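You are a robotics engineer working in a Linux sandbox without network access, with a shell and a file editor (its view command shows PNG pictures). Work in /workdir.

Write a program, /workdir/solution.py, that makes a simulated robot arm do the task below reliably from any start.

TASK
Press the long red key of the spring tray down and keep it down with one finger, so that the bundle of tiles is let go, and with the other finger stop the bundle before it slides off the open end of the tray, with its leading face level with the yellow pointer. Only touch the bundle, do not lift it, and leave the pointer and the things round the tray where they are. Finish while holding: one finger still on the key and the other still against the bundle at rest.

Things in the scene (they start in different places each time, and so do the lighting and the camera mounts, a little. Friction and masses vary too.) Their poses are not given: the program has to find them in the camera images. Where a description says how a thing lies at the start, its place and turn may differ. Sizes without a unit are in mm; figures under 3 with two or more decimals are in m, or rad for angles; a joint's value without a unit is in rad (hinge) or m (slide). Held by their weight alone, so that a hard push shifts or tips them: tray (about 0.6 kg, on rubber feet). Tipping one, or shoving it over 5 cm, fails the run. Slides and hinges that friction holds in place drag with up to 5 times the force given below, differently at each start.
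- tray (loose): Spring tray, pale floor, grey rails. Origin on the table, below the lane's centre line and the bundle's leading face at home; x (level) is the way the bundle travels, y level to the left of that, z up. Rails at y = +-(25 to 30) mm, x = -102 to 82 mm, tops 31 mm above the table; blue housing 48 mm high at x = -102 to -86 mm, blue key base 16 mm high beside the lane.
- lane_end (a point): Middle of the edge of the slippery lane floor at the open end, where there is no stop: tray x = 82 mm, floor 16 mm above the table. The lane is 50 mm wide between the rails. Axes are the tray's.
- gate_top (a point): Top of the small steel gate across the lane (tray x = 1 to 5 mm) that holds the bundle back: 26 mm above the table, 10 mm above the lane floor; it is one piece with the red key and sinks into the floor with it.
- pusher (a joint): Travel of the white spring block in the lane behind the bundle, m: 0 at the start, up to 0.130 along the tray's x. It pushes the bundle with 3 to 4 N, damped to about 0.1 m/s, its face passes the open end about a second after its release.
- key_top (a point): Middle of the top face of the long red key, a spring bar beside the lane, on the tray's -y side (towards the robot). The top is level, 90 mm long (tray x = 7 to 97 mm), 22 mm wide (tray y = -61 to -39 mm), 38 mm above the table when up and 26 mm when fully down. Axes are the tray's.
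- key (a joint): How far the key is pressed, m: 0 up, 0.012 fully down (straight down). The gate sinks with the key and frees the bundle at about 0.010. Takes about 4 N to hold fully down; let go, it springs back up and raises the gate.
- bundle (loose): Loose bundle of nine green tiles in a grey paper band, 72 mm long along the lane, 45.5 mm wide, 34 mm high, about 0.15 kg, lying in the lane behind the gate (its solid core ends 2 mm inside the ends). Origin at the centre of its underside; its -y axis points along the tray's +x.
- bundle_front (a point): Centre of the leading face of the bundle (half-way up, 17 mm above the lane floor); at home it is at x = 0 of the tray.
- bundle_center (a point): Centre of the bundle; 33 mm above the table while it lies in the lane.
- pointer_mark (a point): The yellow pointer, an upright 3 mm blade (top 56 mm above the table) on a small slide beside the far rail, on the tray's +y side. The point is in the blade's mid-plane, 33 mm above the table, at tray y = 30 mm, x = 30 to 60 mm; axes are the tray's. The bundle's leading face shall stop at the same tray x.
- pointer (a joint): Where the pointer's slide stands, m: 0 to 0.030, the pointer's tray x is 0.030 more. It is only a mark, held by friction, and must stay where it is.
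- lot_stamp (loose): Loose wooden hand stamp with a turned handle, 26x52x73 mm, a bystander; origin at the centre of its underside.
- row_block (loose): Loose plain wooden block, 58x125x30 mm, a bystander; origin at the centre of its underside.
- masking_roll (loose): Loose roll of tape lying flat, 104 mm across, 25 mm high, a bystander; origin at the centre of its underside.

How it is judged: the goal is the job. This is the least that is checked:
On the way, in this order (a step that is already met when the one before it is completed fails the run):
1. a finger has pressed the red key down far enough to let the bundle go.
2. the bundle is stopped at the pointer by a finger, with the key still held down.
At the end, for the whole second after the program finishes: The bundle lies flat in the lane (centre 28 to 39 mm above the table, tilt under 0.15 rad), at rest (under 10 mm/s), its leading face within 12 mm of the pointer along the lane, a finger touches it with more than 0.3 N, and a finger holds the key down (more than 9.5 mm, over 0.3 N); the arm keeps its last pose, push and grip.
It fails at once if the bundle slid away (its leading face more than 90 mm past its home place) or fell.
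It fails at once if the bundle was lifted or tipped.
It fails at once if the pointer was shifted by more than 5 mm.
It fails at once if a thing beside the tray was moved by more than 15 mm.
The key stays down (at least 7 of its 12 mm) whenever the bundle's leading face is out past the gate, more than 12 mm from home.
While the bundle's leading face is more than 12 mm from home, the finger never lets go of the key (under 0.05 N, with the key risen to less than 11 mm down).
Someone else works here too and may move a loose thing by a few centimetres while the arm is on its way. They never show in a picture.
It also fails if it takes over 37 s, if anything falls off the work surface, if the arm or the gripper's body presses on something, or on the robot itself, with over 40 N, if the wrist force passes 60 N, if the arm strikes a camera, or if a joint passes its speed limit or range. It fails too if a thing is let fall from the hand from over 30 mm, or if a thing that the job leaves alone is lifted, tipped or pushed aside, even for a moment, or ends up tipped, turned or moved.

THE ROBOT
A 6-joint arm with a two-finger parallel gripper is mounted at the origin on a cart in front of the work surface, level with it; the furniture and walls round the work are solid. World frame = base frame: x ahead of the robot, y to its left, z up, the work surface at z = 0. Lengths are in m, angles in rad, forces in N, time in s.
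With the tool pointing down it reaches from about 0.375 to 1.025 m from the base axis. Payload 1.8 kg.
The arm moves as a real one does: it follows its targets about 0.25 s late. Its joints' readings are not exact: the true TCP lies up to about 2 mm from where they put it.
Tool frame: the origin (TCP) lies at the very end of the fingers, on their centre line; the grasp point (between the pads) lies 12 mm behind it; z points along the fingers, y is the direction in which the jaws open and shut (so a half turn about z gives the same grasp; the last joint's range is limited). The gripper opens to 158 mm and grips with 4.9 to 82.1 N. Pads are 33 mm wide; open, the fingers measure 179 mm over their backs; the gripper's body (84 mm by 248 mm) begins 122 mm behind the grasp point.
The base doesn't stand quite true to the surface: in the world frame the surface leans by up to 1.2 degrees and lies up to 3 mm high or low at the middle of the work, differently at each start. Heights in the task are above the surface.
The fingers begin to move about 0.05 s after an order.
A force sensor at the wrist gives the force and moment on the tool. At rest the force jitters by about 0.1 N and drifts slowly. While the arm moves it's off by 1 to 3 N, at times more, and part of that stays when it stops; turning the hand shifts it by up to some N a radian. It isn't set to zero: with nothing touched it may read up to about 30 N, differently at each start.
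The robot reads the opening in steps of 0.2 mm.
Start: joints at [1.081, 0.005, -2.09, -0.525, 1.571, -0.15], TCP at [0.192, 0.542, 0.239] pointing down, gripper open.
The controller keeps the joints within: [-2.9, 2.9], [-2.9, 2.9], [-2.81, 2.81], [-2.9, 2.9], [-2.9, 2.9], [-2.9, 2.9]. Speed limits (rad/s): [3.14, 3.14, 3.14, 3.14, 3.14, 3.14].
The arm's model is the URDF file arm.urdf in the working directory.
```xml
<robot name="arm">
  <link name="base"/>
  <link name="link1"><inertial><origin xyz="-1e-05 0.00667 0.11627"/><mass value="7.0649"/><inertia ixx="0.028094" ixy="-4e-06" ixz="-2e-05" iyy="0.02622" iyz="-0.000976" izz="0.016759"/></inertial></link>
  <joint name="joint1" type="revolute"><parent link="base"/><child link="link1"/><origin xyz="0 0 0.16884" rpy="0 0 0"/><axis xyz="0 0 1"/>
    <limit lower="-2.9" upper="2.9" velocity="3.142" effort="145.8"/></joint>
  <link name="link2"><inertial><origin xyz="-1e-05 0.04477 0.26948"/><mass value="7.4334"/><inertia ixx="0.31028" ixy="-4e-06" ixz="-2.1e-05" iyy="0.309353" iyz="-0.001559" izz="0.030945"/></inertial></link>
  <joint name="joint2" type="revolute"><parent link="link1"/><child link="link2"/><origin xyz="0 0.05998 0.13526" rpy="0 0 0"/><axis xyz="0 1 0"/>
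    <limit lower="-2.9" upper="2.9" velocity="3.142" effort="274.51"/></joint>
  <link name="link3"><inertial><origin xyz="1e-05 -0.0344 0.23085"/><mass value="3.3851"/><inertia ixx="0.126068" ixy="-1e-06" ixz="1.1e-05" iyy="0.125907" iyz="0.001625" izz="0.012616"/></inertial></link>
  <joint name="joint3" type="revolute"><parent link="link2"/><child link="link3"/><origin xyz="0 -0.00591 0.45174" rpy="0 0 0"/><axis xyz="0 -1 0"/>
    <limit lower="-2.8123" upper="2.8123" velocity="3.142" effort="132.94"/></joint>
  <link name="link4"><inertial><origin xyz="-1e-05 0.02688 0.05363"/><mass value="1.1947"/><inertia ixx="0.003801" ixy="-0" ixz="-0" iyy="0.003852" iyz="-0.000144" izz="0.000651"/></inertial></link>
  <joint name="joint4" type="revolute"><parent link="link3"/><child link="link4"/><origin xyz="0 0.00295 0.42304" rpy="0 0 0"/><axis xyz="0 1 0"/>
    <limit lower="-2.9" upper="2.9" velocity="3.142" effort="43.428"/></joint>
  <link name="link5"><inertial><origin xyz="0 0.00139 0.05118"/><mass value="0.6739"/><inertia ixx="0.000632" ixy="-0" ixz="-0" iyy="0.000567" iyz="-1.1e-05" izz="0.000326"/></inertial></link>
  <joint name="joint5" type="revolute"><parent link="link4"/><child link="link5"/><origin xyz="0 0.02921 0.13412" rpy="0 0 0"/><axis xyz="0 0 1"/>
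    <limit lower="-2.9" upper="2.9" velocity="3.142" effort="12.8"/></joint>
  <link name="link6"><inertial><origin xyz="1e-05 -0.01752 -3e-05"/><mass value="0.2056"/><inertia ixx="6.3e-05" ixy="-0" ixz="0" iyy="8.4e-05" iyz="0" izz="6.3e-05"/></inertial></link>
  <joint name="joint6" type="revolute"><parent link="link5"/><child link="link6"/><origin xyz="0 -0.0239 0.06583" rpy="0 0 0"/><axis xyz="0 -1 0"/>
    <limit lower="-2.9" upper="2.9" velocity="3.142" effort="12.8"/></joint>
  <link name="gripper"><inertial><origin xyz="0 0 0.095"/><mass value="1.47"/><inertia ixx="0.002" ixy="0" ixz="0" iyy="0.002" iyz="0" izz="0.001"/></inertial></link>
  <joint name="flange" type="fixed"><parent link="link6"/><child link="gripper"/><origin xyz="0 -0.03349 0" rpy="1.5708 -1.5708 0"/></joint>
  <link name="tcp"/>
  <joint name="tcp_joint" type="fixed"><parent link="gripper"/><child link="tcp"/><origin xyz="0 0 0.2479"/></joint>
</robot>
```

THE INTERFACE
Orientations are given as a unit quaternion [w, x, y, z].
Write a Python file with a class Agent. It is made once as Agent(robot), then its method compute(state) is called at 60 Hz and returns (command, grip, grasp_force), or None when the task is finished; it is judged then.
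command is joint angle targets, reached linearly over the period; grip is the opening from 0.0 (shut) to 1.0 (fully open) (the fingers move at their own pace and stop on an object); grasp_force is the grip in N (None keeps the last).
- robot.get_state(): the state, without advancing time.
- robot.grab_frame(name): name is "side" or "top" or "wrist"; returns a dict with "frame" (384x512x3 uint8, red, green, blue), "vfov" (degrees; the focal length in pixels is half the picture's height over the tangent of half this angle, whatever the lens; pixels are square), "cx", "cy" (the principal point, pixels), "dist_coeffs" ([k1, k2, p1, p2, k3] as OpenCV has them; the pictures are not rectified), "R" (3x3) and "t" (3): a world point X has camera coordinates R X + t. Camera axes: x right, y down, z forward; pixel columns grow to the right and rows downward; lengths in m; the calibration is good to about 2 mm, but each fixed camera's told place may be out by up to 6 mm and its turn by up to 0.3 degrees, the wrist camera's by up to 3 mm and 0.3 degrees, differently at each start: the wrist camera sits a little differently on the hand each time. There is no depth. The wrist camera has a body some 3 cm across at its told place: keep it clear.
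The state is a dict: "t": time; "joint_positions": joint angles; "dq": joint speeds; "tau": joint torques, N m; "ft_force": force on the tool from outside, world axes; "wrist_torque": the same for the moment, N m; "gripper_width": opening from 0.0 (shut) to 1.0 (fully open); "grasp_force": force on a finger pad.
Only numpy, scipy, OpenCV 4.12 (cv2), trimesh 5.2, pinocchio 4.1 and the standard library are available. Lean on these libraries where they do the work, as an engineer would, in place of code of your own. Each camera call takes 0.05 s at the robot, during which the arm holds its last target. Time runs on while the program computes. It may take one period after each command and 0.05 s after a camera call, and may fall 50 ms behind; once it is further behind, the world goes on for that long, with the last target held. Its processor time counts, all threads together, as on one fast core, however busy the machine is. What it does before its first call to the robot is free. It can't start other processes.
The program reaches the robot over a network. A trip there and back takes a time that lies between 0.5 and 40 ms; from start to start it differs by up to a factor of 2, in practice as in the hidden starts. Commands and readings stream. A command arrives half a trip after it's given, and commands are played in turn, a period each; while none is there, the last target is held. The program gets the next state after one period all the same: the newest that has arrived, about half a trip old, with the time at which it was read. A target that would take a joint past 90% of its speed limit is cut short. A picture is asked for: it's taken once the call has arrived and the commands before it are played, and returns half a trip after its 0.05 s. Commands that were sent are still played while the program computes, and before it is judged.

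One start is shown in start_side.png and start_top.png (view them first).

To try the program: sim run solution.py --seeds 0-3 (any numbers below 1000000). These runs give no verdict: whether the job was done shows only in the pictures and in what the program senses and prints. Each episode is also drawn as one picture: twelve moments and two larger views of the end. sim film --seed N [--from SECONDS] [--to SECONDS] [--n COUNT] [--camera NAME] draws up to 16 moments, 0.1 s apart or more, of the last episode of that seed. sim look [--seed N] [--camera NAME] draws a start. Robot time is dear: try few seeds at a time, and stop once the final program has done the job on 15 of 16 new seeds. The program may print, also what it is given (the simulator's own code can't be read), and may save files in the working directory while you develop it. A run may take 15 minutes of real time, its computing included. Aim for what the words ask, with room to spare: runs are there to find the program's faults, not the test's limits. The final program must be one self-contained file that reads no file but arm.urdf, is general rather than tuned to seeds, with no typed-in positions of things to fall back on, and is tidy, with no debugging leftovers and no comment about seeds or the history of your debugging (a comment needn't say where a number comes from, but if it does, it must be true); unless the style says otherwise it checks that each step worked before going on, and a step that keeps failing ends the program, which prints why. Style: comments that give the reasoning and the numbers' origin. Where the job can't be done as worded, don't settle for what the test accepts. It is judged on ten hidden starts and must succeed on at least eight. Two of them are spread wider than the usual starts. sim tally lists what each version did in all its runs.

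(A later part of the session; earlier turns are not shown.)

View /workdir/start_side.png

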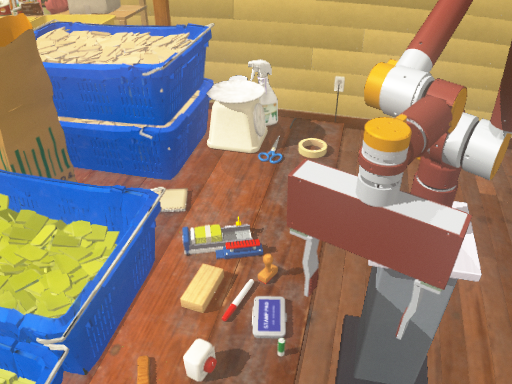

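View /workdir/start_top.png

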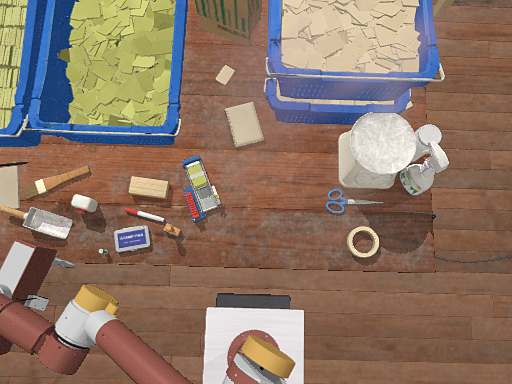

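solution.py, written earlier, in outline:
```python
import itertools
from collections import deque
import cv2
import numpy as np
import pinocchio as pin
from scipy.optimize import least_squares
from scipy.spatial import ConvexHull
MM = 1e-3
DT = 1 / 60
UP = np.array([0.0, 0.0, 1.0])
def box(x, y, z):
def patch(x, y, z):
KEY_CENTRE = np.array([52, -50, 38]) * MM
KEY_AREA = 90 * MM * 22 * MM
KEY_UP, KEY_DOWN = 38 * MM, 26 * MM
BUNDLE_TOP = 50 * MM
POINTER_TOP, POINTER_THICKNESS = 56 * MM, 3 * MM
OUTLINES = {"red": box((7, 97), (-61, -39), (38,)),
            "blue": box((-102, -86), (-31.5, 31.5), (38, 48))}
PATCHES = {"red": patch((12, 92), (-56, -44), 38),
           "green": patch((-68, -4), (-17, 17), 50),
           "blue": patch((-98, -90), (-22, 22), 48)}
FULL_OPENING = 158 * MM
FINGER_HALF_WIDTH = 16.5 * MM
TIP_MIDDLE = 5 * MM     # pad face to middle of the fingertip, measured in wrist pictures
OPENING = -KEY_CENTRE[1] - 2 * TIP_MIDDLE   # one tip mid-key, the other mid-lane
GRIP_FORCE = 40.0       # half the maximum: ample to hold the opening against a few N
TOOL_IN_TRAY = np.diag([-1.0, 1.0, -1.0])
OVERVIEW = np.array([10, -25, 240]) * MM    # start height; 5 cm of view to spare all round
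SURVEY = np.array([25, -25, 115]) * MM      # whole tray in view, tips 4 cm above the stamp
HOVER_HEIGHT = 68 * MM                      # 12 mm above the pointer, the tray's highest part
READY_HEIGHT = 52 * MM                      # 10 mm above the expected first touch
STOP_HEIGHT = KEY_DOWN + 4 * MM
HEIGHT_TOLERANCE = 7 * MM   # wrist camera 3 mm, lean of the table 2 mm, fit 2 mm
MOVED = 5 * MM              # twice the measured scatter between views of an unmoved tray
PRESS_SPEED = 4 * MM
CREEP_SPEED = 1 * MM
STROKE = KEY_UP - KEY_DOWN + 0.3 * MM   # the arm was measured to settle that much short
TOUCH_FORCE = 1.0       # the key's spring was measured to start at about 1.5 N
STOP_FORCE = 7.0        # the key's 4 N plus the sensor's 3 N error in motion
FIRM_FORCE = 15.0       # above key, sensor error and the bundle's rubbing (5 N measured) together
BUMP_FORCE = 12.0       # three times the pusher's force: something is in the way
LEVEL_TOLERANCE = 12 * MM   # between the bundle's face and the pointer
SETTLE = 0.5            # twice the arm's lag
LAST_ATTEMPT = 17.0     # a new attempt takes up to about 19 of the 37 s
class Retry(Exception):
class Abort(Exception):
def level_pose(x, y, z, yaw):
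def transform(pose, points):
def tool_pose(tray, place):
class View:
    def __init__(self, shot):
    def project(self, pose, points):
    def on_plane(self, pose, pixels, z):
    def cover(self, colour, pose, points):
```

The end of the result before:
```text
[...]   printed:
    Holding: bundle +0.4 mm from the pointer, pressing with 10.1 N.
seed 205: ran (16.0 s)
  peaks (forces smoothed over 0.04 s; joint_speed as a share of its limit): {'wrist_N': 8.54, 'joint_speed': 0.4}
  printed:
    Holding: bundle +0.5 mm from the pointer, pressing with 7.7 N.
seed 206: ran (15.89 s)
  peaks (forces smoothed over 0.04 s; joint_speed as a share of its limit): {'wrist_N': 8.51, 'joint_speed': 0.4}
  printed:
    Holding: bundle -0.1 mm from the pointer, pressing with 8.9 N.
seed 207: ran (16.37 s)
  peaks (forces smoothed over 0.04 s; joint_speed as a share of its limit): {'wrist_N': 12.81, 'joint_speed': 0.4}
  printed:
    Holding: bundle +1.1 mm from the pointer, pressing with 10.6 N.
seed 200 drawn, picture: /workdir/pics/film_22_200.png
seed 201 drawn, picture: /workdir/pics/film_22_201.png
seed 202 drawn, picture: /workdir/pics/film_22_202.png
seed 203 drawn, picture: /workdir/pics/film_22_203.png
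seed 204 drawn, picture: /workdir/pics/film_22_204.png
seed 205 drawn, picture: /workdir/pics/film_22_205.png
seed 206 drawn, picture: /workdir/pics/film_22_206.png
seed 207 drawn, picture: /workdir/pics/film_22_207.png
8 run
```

```bash
cd /workdir; for s in 109 111-112 119 208-211; do sim run solution.py --seeds $s; done | grep -v '^  printed'; python3 - <<'E'
import cv2,glob,numpy as np
S=list(range(200,212))+[109,111,112,119];ims=[]
for s in S:
    im=cv2.imread(glob.glob(f'pics/film_*_{s}.png')[-1])[675:,:600][40:400,130:510].copy();cv2.putText(im,str(s),(5,20),0,.7,(255,255,255),2);ims.append(im)
cv2.imwrite('m.png',np.vstack([np.hstack(ims[i:i+4]) for i in range(0,16,4)]))
E
cp pics/film_*_111.png z.png; sim tally
```

View /workdir/m.png

View /workdir/z.png

```text
seed 109: stopped at 2.61 s: the force at the wrist passed 60 N (2.61 s)
  peaks (forces smoothed over 0.04 s; joint_speed as a share of its limit): {'wrist_N': 61.35, 'joint_speed': 0.45}
    Trying again: the hand ran into something.
seed 109 drawn, picture: /workdir/pics/film_23_109.png
1 run
seed 111: ran (16.49 s)
  peaks (forces smoothed over 0.04 s; joint_speed as a share of its limit): {'wrist_N': 10.17, 'joint_speed': 0.4}
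    Holding: bundle -0.7 mm from the pointer, pressing with 8.9 N.
seed 112: ran (16.15 s)
  peaks (forces smoothed over 0.04 s; joint_speed as a share of its limit): {'wrist_N': 8.91, 'joint_speed': 0.4}
    Holding: bundle -1.0 mm from the pointer, pressing with 8.0 N.
seed 111 drawn, picture: /workdir/pics/film_25_111.png
seed 112 drawn, picture: /workdir/pics/film_25_112.png
2 run
seed 119: ran (16.13 s)
  peaks (forces smoothed over 0.04 s; joint_speed as a share of its limit): {'wrist_N': 10.33, 'joint_speed': 0.4}
    Holding: bundle -0.7 mm from the pointer, pressing with 9.0 N.
seed 119 drawn, picture: /workdir/pics/film_26_119.png
1 run
seed 208: ran (15.83 s)
  peaks (forces smoothed over 0.04 s; joint_speed as a share of its limit): {'wrist_N': 10.49, 'joint_speed': 0.39}
    Holding: bundle -0.7 mm from the pointer, pressing with 9.2 N.
seed 209: ran (16.21 s)
  peaks (forces smoothed over 0.04 s; joint_speed as a share of its limit): {'wrist_N': 7.87, 'joint_speed': 0.39}
    Holding: bundle -0.2 mm from the pointer, pressing with 8.2 N.
seed 210: ran (15.5 s)
  peaks (forces smoothed over 0.04 s; joint_speed as a share of its limit): {'wrist_N': 9.0, 'joint_speed': 0.39}
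    Holding: bundle +0.1 mm from the pointer, pressing with 9.5 N.
seed 211: ran (16.53 s)
  peaks (forces smoothed over 0.04 s; joint_speed as a share of its limit): {'wrist_N': 10.8, 'joint_speed': 0.4}
    Holding: bundle +0.1 mm from the pointer, pressing with 9.3 N.
seed 208 drawn, picture: /workdir/pics/film_30_208.png
seed 209 drawn, picture: /workdir/pics/film_30_209.png
seed 210 drawn, picture: /workdir/pics/film_30_210.png
seed 211 drawn, picture: /workdir/pics/film_30_211.png
4 run
version 1, probe0.py: 1 runs, on seeds 0; peak wrist force 0 N, highest fall 0 mm, largest shift of a thing to be left alone 0 mm
version 2, probe1.py: 1 runs, on seeds 0; peak wrist force 1 N, highest fall 0 mm, largest shift of a thing to be left alone 0 mm
version 3, dev.py: 1 runs, on seeds 0; peak wrist force 18 N, highest fall 0 mm, largest shift of a thing to be left alone 0 mm
version 4, dev.py: 4 runs, on seeds 1-4; peak wrist force 12 N, highest fall 0 mm, largest shift of a thing to be left alone 0 mm
version 5, dev.py: 5 runs, on seeds 5-9; peak wrist force 12 N, highest fall 0 mm, largest shift of a thing to be left alone 0 mm
version 6, dev_a.py: 1 runs, on seeds 117; peak wrist force 10 N, highest fall 0 mm, largest shift of a thing to be left alone 0 mm
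version 7, dev_b.py: 1 runs, on seeds 107; peak wrist force 10 N, highest fall 0 mm, largest shift of a thing to be left alone 0 mm
version 8, solution.py as it stands: 16 runs, on seeds 109,111-112,119,200-211; peak wrist force 61 N, highest fall 0 mm, largest shift of a thing to be left alone 0 mm
```

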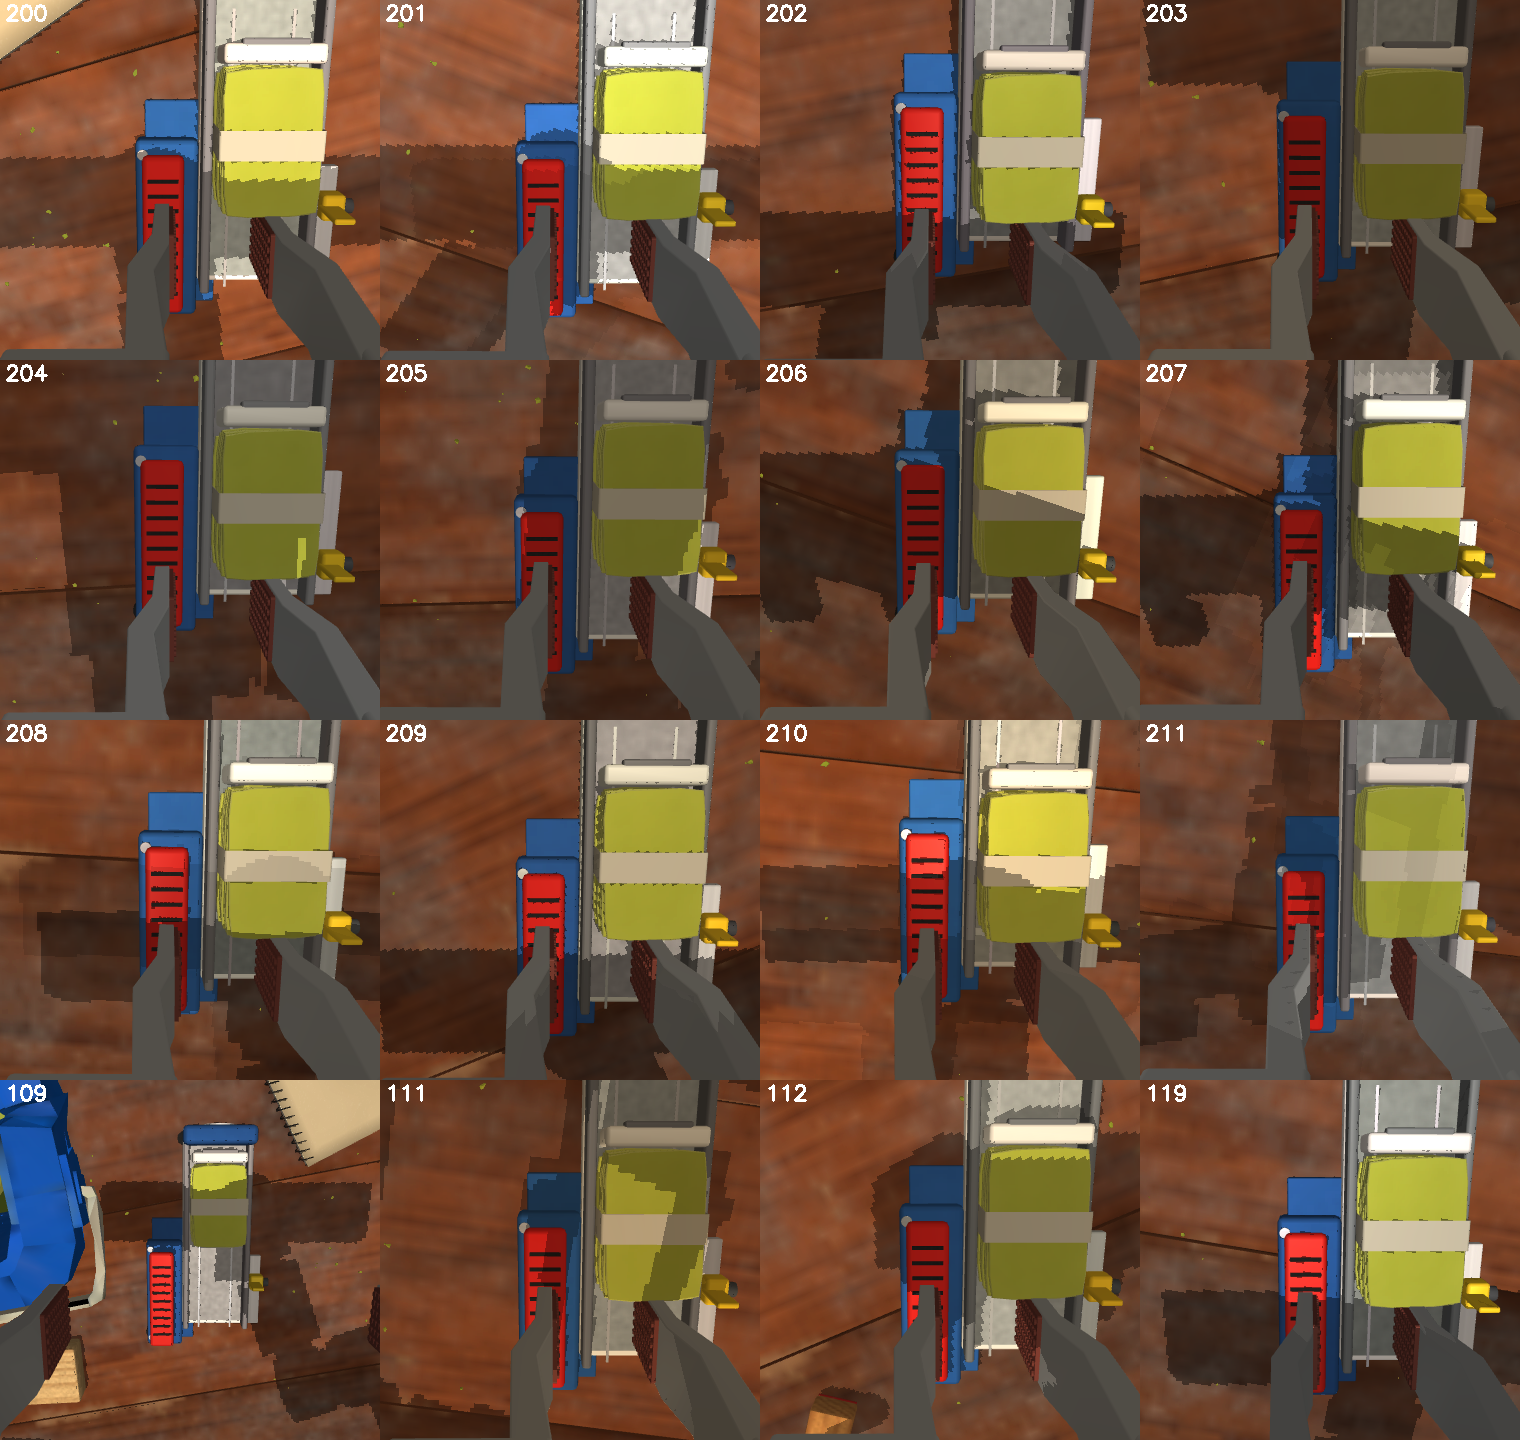

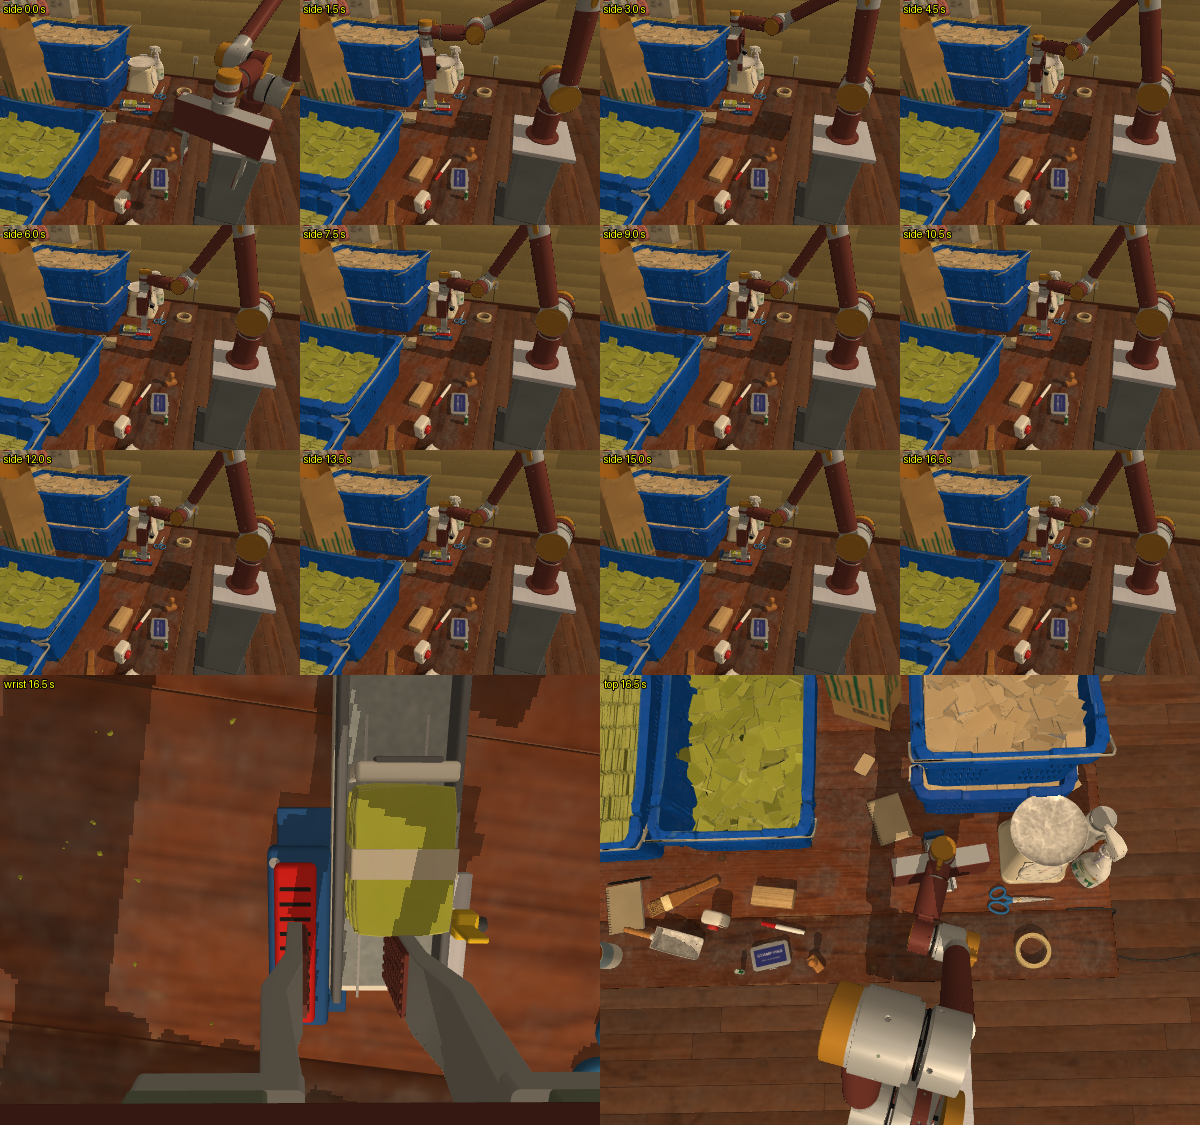

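```bash
cd /workdir; cp pics/film_23_109.png z.png; cat > a5.py <<'E'
import pickle,cv2,numpy as np
from solution import *
L,S,D=pickle.load(open('d/inj/r_52302.pkl','rb'))
# crate handle corner seen from top and wrist
top=View(pickle.load(open('d/inj/r_52302.pkl','rb'))[1][0][1])
ims=[cv2.resize(S[0][1]['frame'][60:220,100:300,::-1],None,fx=3.2,fy=3.2),S[5][1]['frame'][...,::-1]]
a=np.zeros((512,1152,3),'u1');a[:,:640]=ims[0];a[:384,640:]=ims[1];cv2.imwrite('m.png',a)
E
python3 a5.py
```

View /workdir/z.png

View /workdir/m.png

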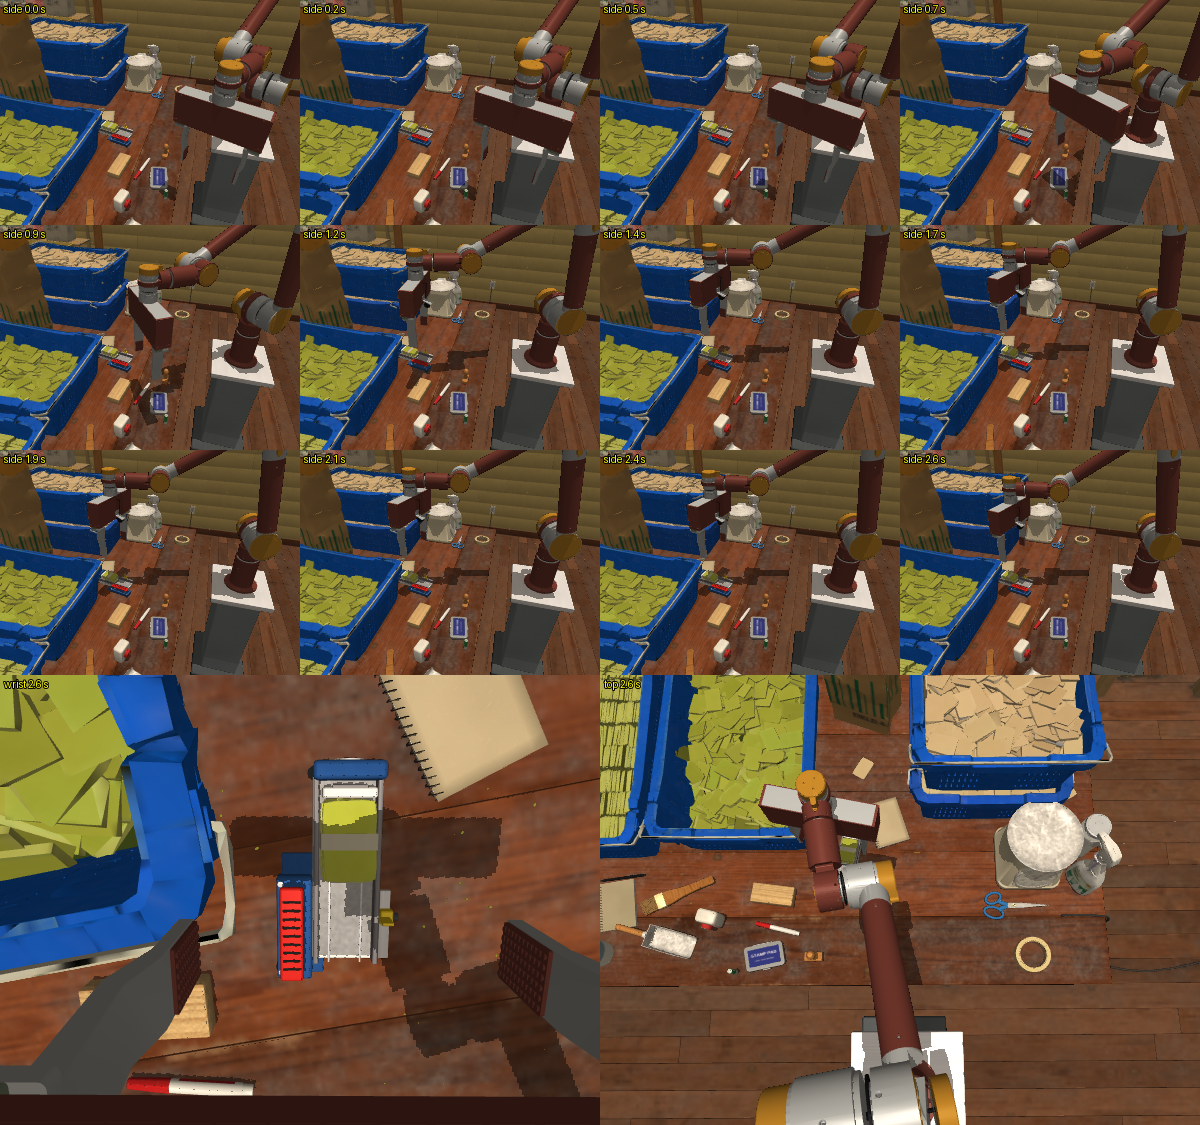

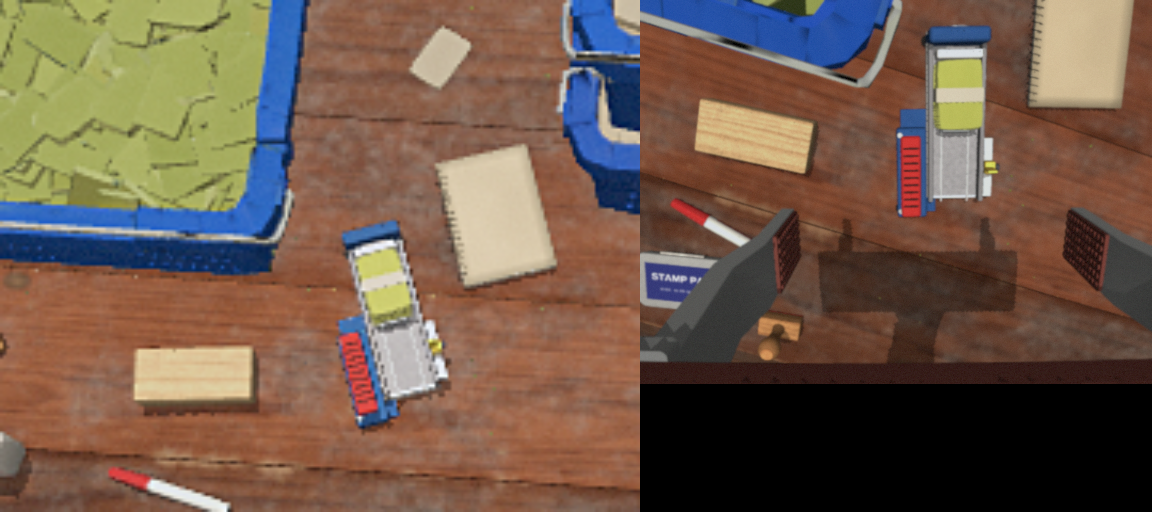

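```bash
cd /workdir; cat > probe2.py <<'E'
E
(cat solution.py; cat <<'E'
import pickle
_A=Agent
class Agent(_A):
    def run(s):
        F=[]
        def g(c):
            f=s.robot.grab_frame(c);F.append(f);return View(f)
        g('side');tray=find_tray(g('top'));s.opening=OPENING
        yield from s.swing(tool_pose(tray,[.01,-.025,.30]));tray=find_tray(g('wrist'));print(tray.translation,pin.rpy.matrixToRpy(tray.rotation))
        yield from s.move(tool_pose(tray,[.10,-.10,.30]),1);g('wrist')
        yield from s.move(tool_pose(tray,[.10,.03,.30]),1);g('wrist')
        pickle.dump((F,tray.homogeneous),open('d/crate.pkl','wb'))
E
) > probe2.py; sim run probe2.py --seeds 109; python3 -c "
import pickle,cv2,numpy as np
F,T=pickle.load(open('d/crate.pkl','rb'));im=[f['frame'][...,::-1] for f in F]
cv2.imwrite('m.png',np.vstack([np.hstack(im[2:5]),np.hstack(im[:2]+[im[0]*0])]))"
```

View /workdir/m.png

```text
seed 109: ran (6.44 s)
  peaks (forces smoothed over 0.04 s; joint_speed as a share of its limit): {'wrist_N': 3.06, 'joint_speed': 0.39}
  printed:
    [ 6.50412435e-01  1.76121778e-01 -2.08166817e-17] [ 0.         -0.          2.93215314]
seed 109 drawn, picture: /workdir/pics/film_31_109.png
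1 run
```

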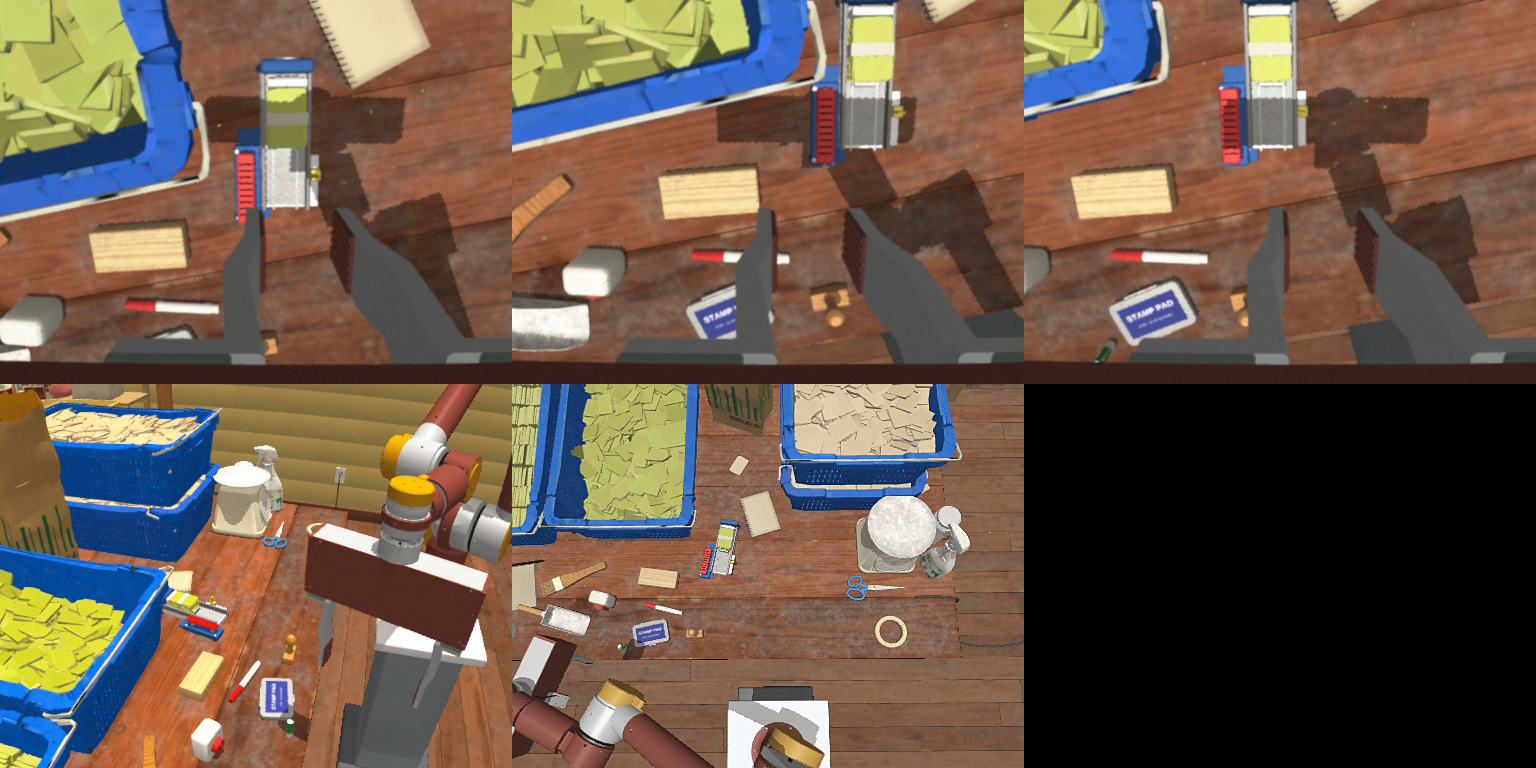

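```bash
cd /workdir; cat > a6.py <<'E'
import pickle,cv2,numpy as np,glob
from solution import *
np.set_printoptions(precision=3,suppress=True)
F,T=pickle.load(open('d/crate.pkl','rb'));V=[View(f) for f in F];T=pin.SE3(T);I=pin.SE3.Identity()
def tri(obs):
    r=least_squares(lambda X:np.concatenate([V[i].project(I,X)[0]-u for i,u in obs]),[.66,.26,.2]);return r.x,np.abs(r.fun).max()
X,e=tri([(2,(206,176)),(3,(822-512,78)),(4,(1166-1024,78))]);print('handle corner',X,e,T.actInv(X))
X2,e=tri([(2,(198,104)),(4,(1160-1024,4))]);print('handle end',X2,T.actInv(X2))
for p in [(0,219),(100,197),(206,178)]:
    Y=V[2].on_plane(I,p,X[2])[0];print('front',Y,T.actInv(Y))
print('pointer',find_pointer(V[2],T))
print('jug',tri([(0,(241,469-384)),(1,(898-512,525-384))]), V[1].on_plane(I,[(868-512,525-384),(898-512,555-384)],.2), V[1].on_plane(I,[(857-512,525-384),(858-512,570-384)],.03))
print(V[1].on_plane(I,[(181,141),(100,141),(181,100)],X[2]))
ims=[]
for fn in glob.glob('d/r_*')+glob.glob('d/inj/r_*'):
    S=pickle.load(open(fn,'rb'))[1];v=View(S[0][1])
    xs,ys=np.meshgrid(np.arange(.95,.45,-.002),np.arange(.45,-.45,-.002),indexing='ij')
    u=v.project(I,np.c_[xs.ravel(),ys.ravel(),np.full(xs.size,X[2])]).reshape(*xs.shape,2).astype('f4')
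    im=cv2.remap(v.rgb[...,::-1].copy(),u[...,0],u[...,1],cv2.INTER_LINEAR);cv2.drawMarker(im,(int((.45-X[1])/.002),int((.95-X[0])/.002)),(0,0,255));ims.append(im)
ims.append(im*0);cv2.imwrite('m.png',np.vstack([np.hstack(ims[i:i+3]) for i in (0,3,6)]))
E
python3 a6.py
```

View /workdir/m.png

```text
handle corner [0.661 0.254 0.207] 0.4204538716606976 [ 0.006 -0.078  0.207]
handle end [0.718 0.249 0.187] [-0.051 -0.086  0.187]
front [0.661 0.434 0.207] [ 0.043 -0.254  0.207]
front [0.662 0.344 0.207] [ 0.024 -0.166  0.207]
front [0.66  0.255 0.207] [ 0.007 -0.079  0.207]
pointer [0.04  0.035]
jug (array([ 0.657, -0.358,  0.226]), np.float64(0.9447786875127235)) [[ 0.664 -0.276  0.2  ]
 [ 0.57  -0.36   0.2  ]] [[ 0.729 -0.286  0.03 ]
 [ 0.568 -0.282  0.03 ]]
[[0.658 0.246 0.207]
 [0.656 0.483 0.207]
 [0.789 0.251 0.207]]
```

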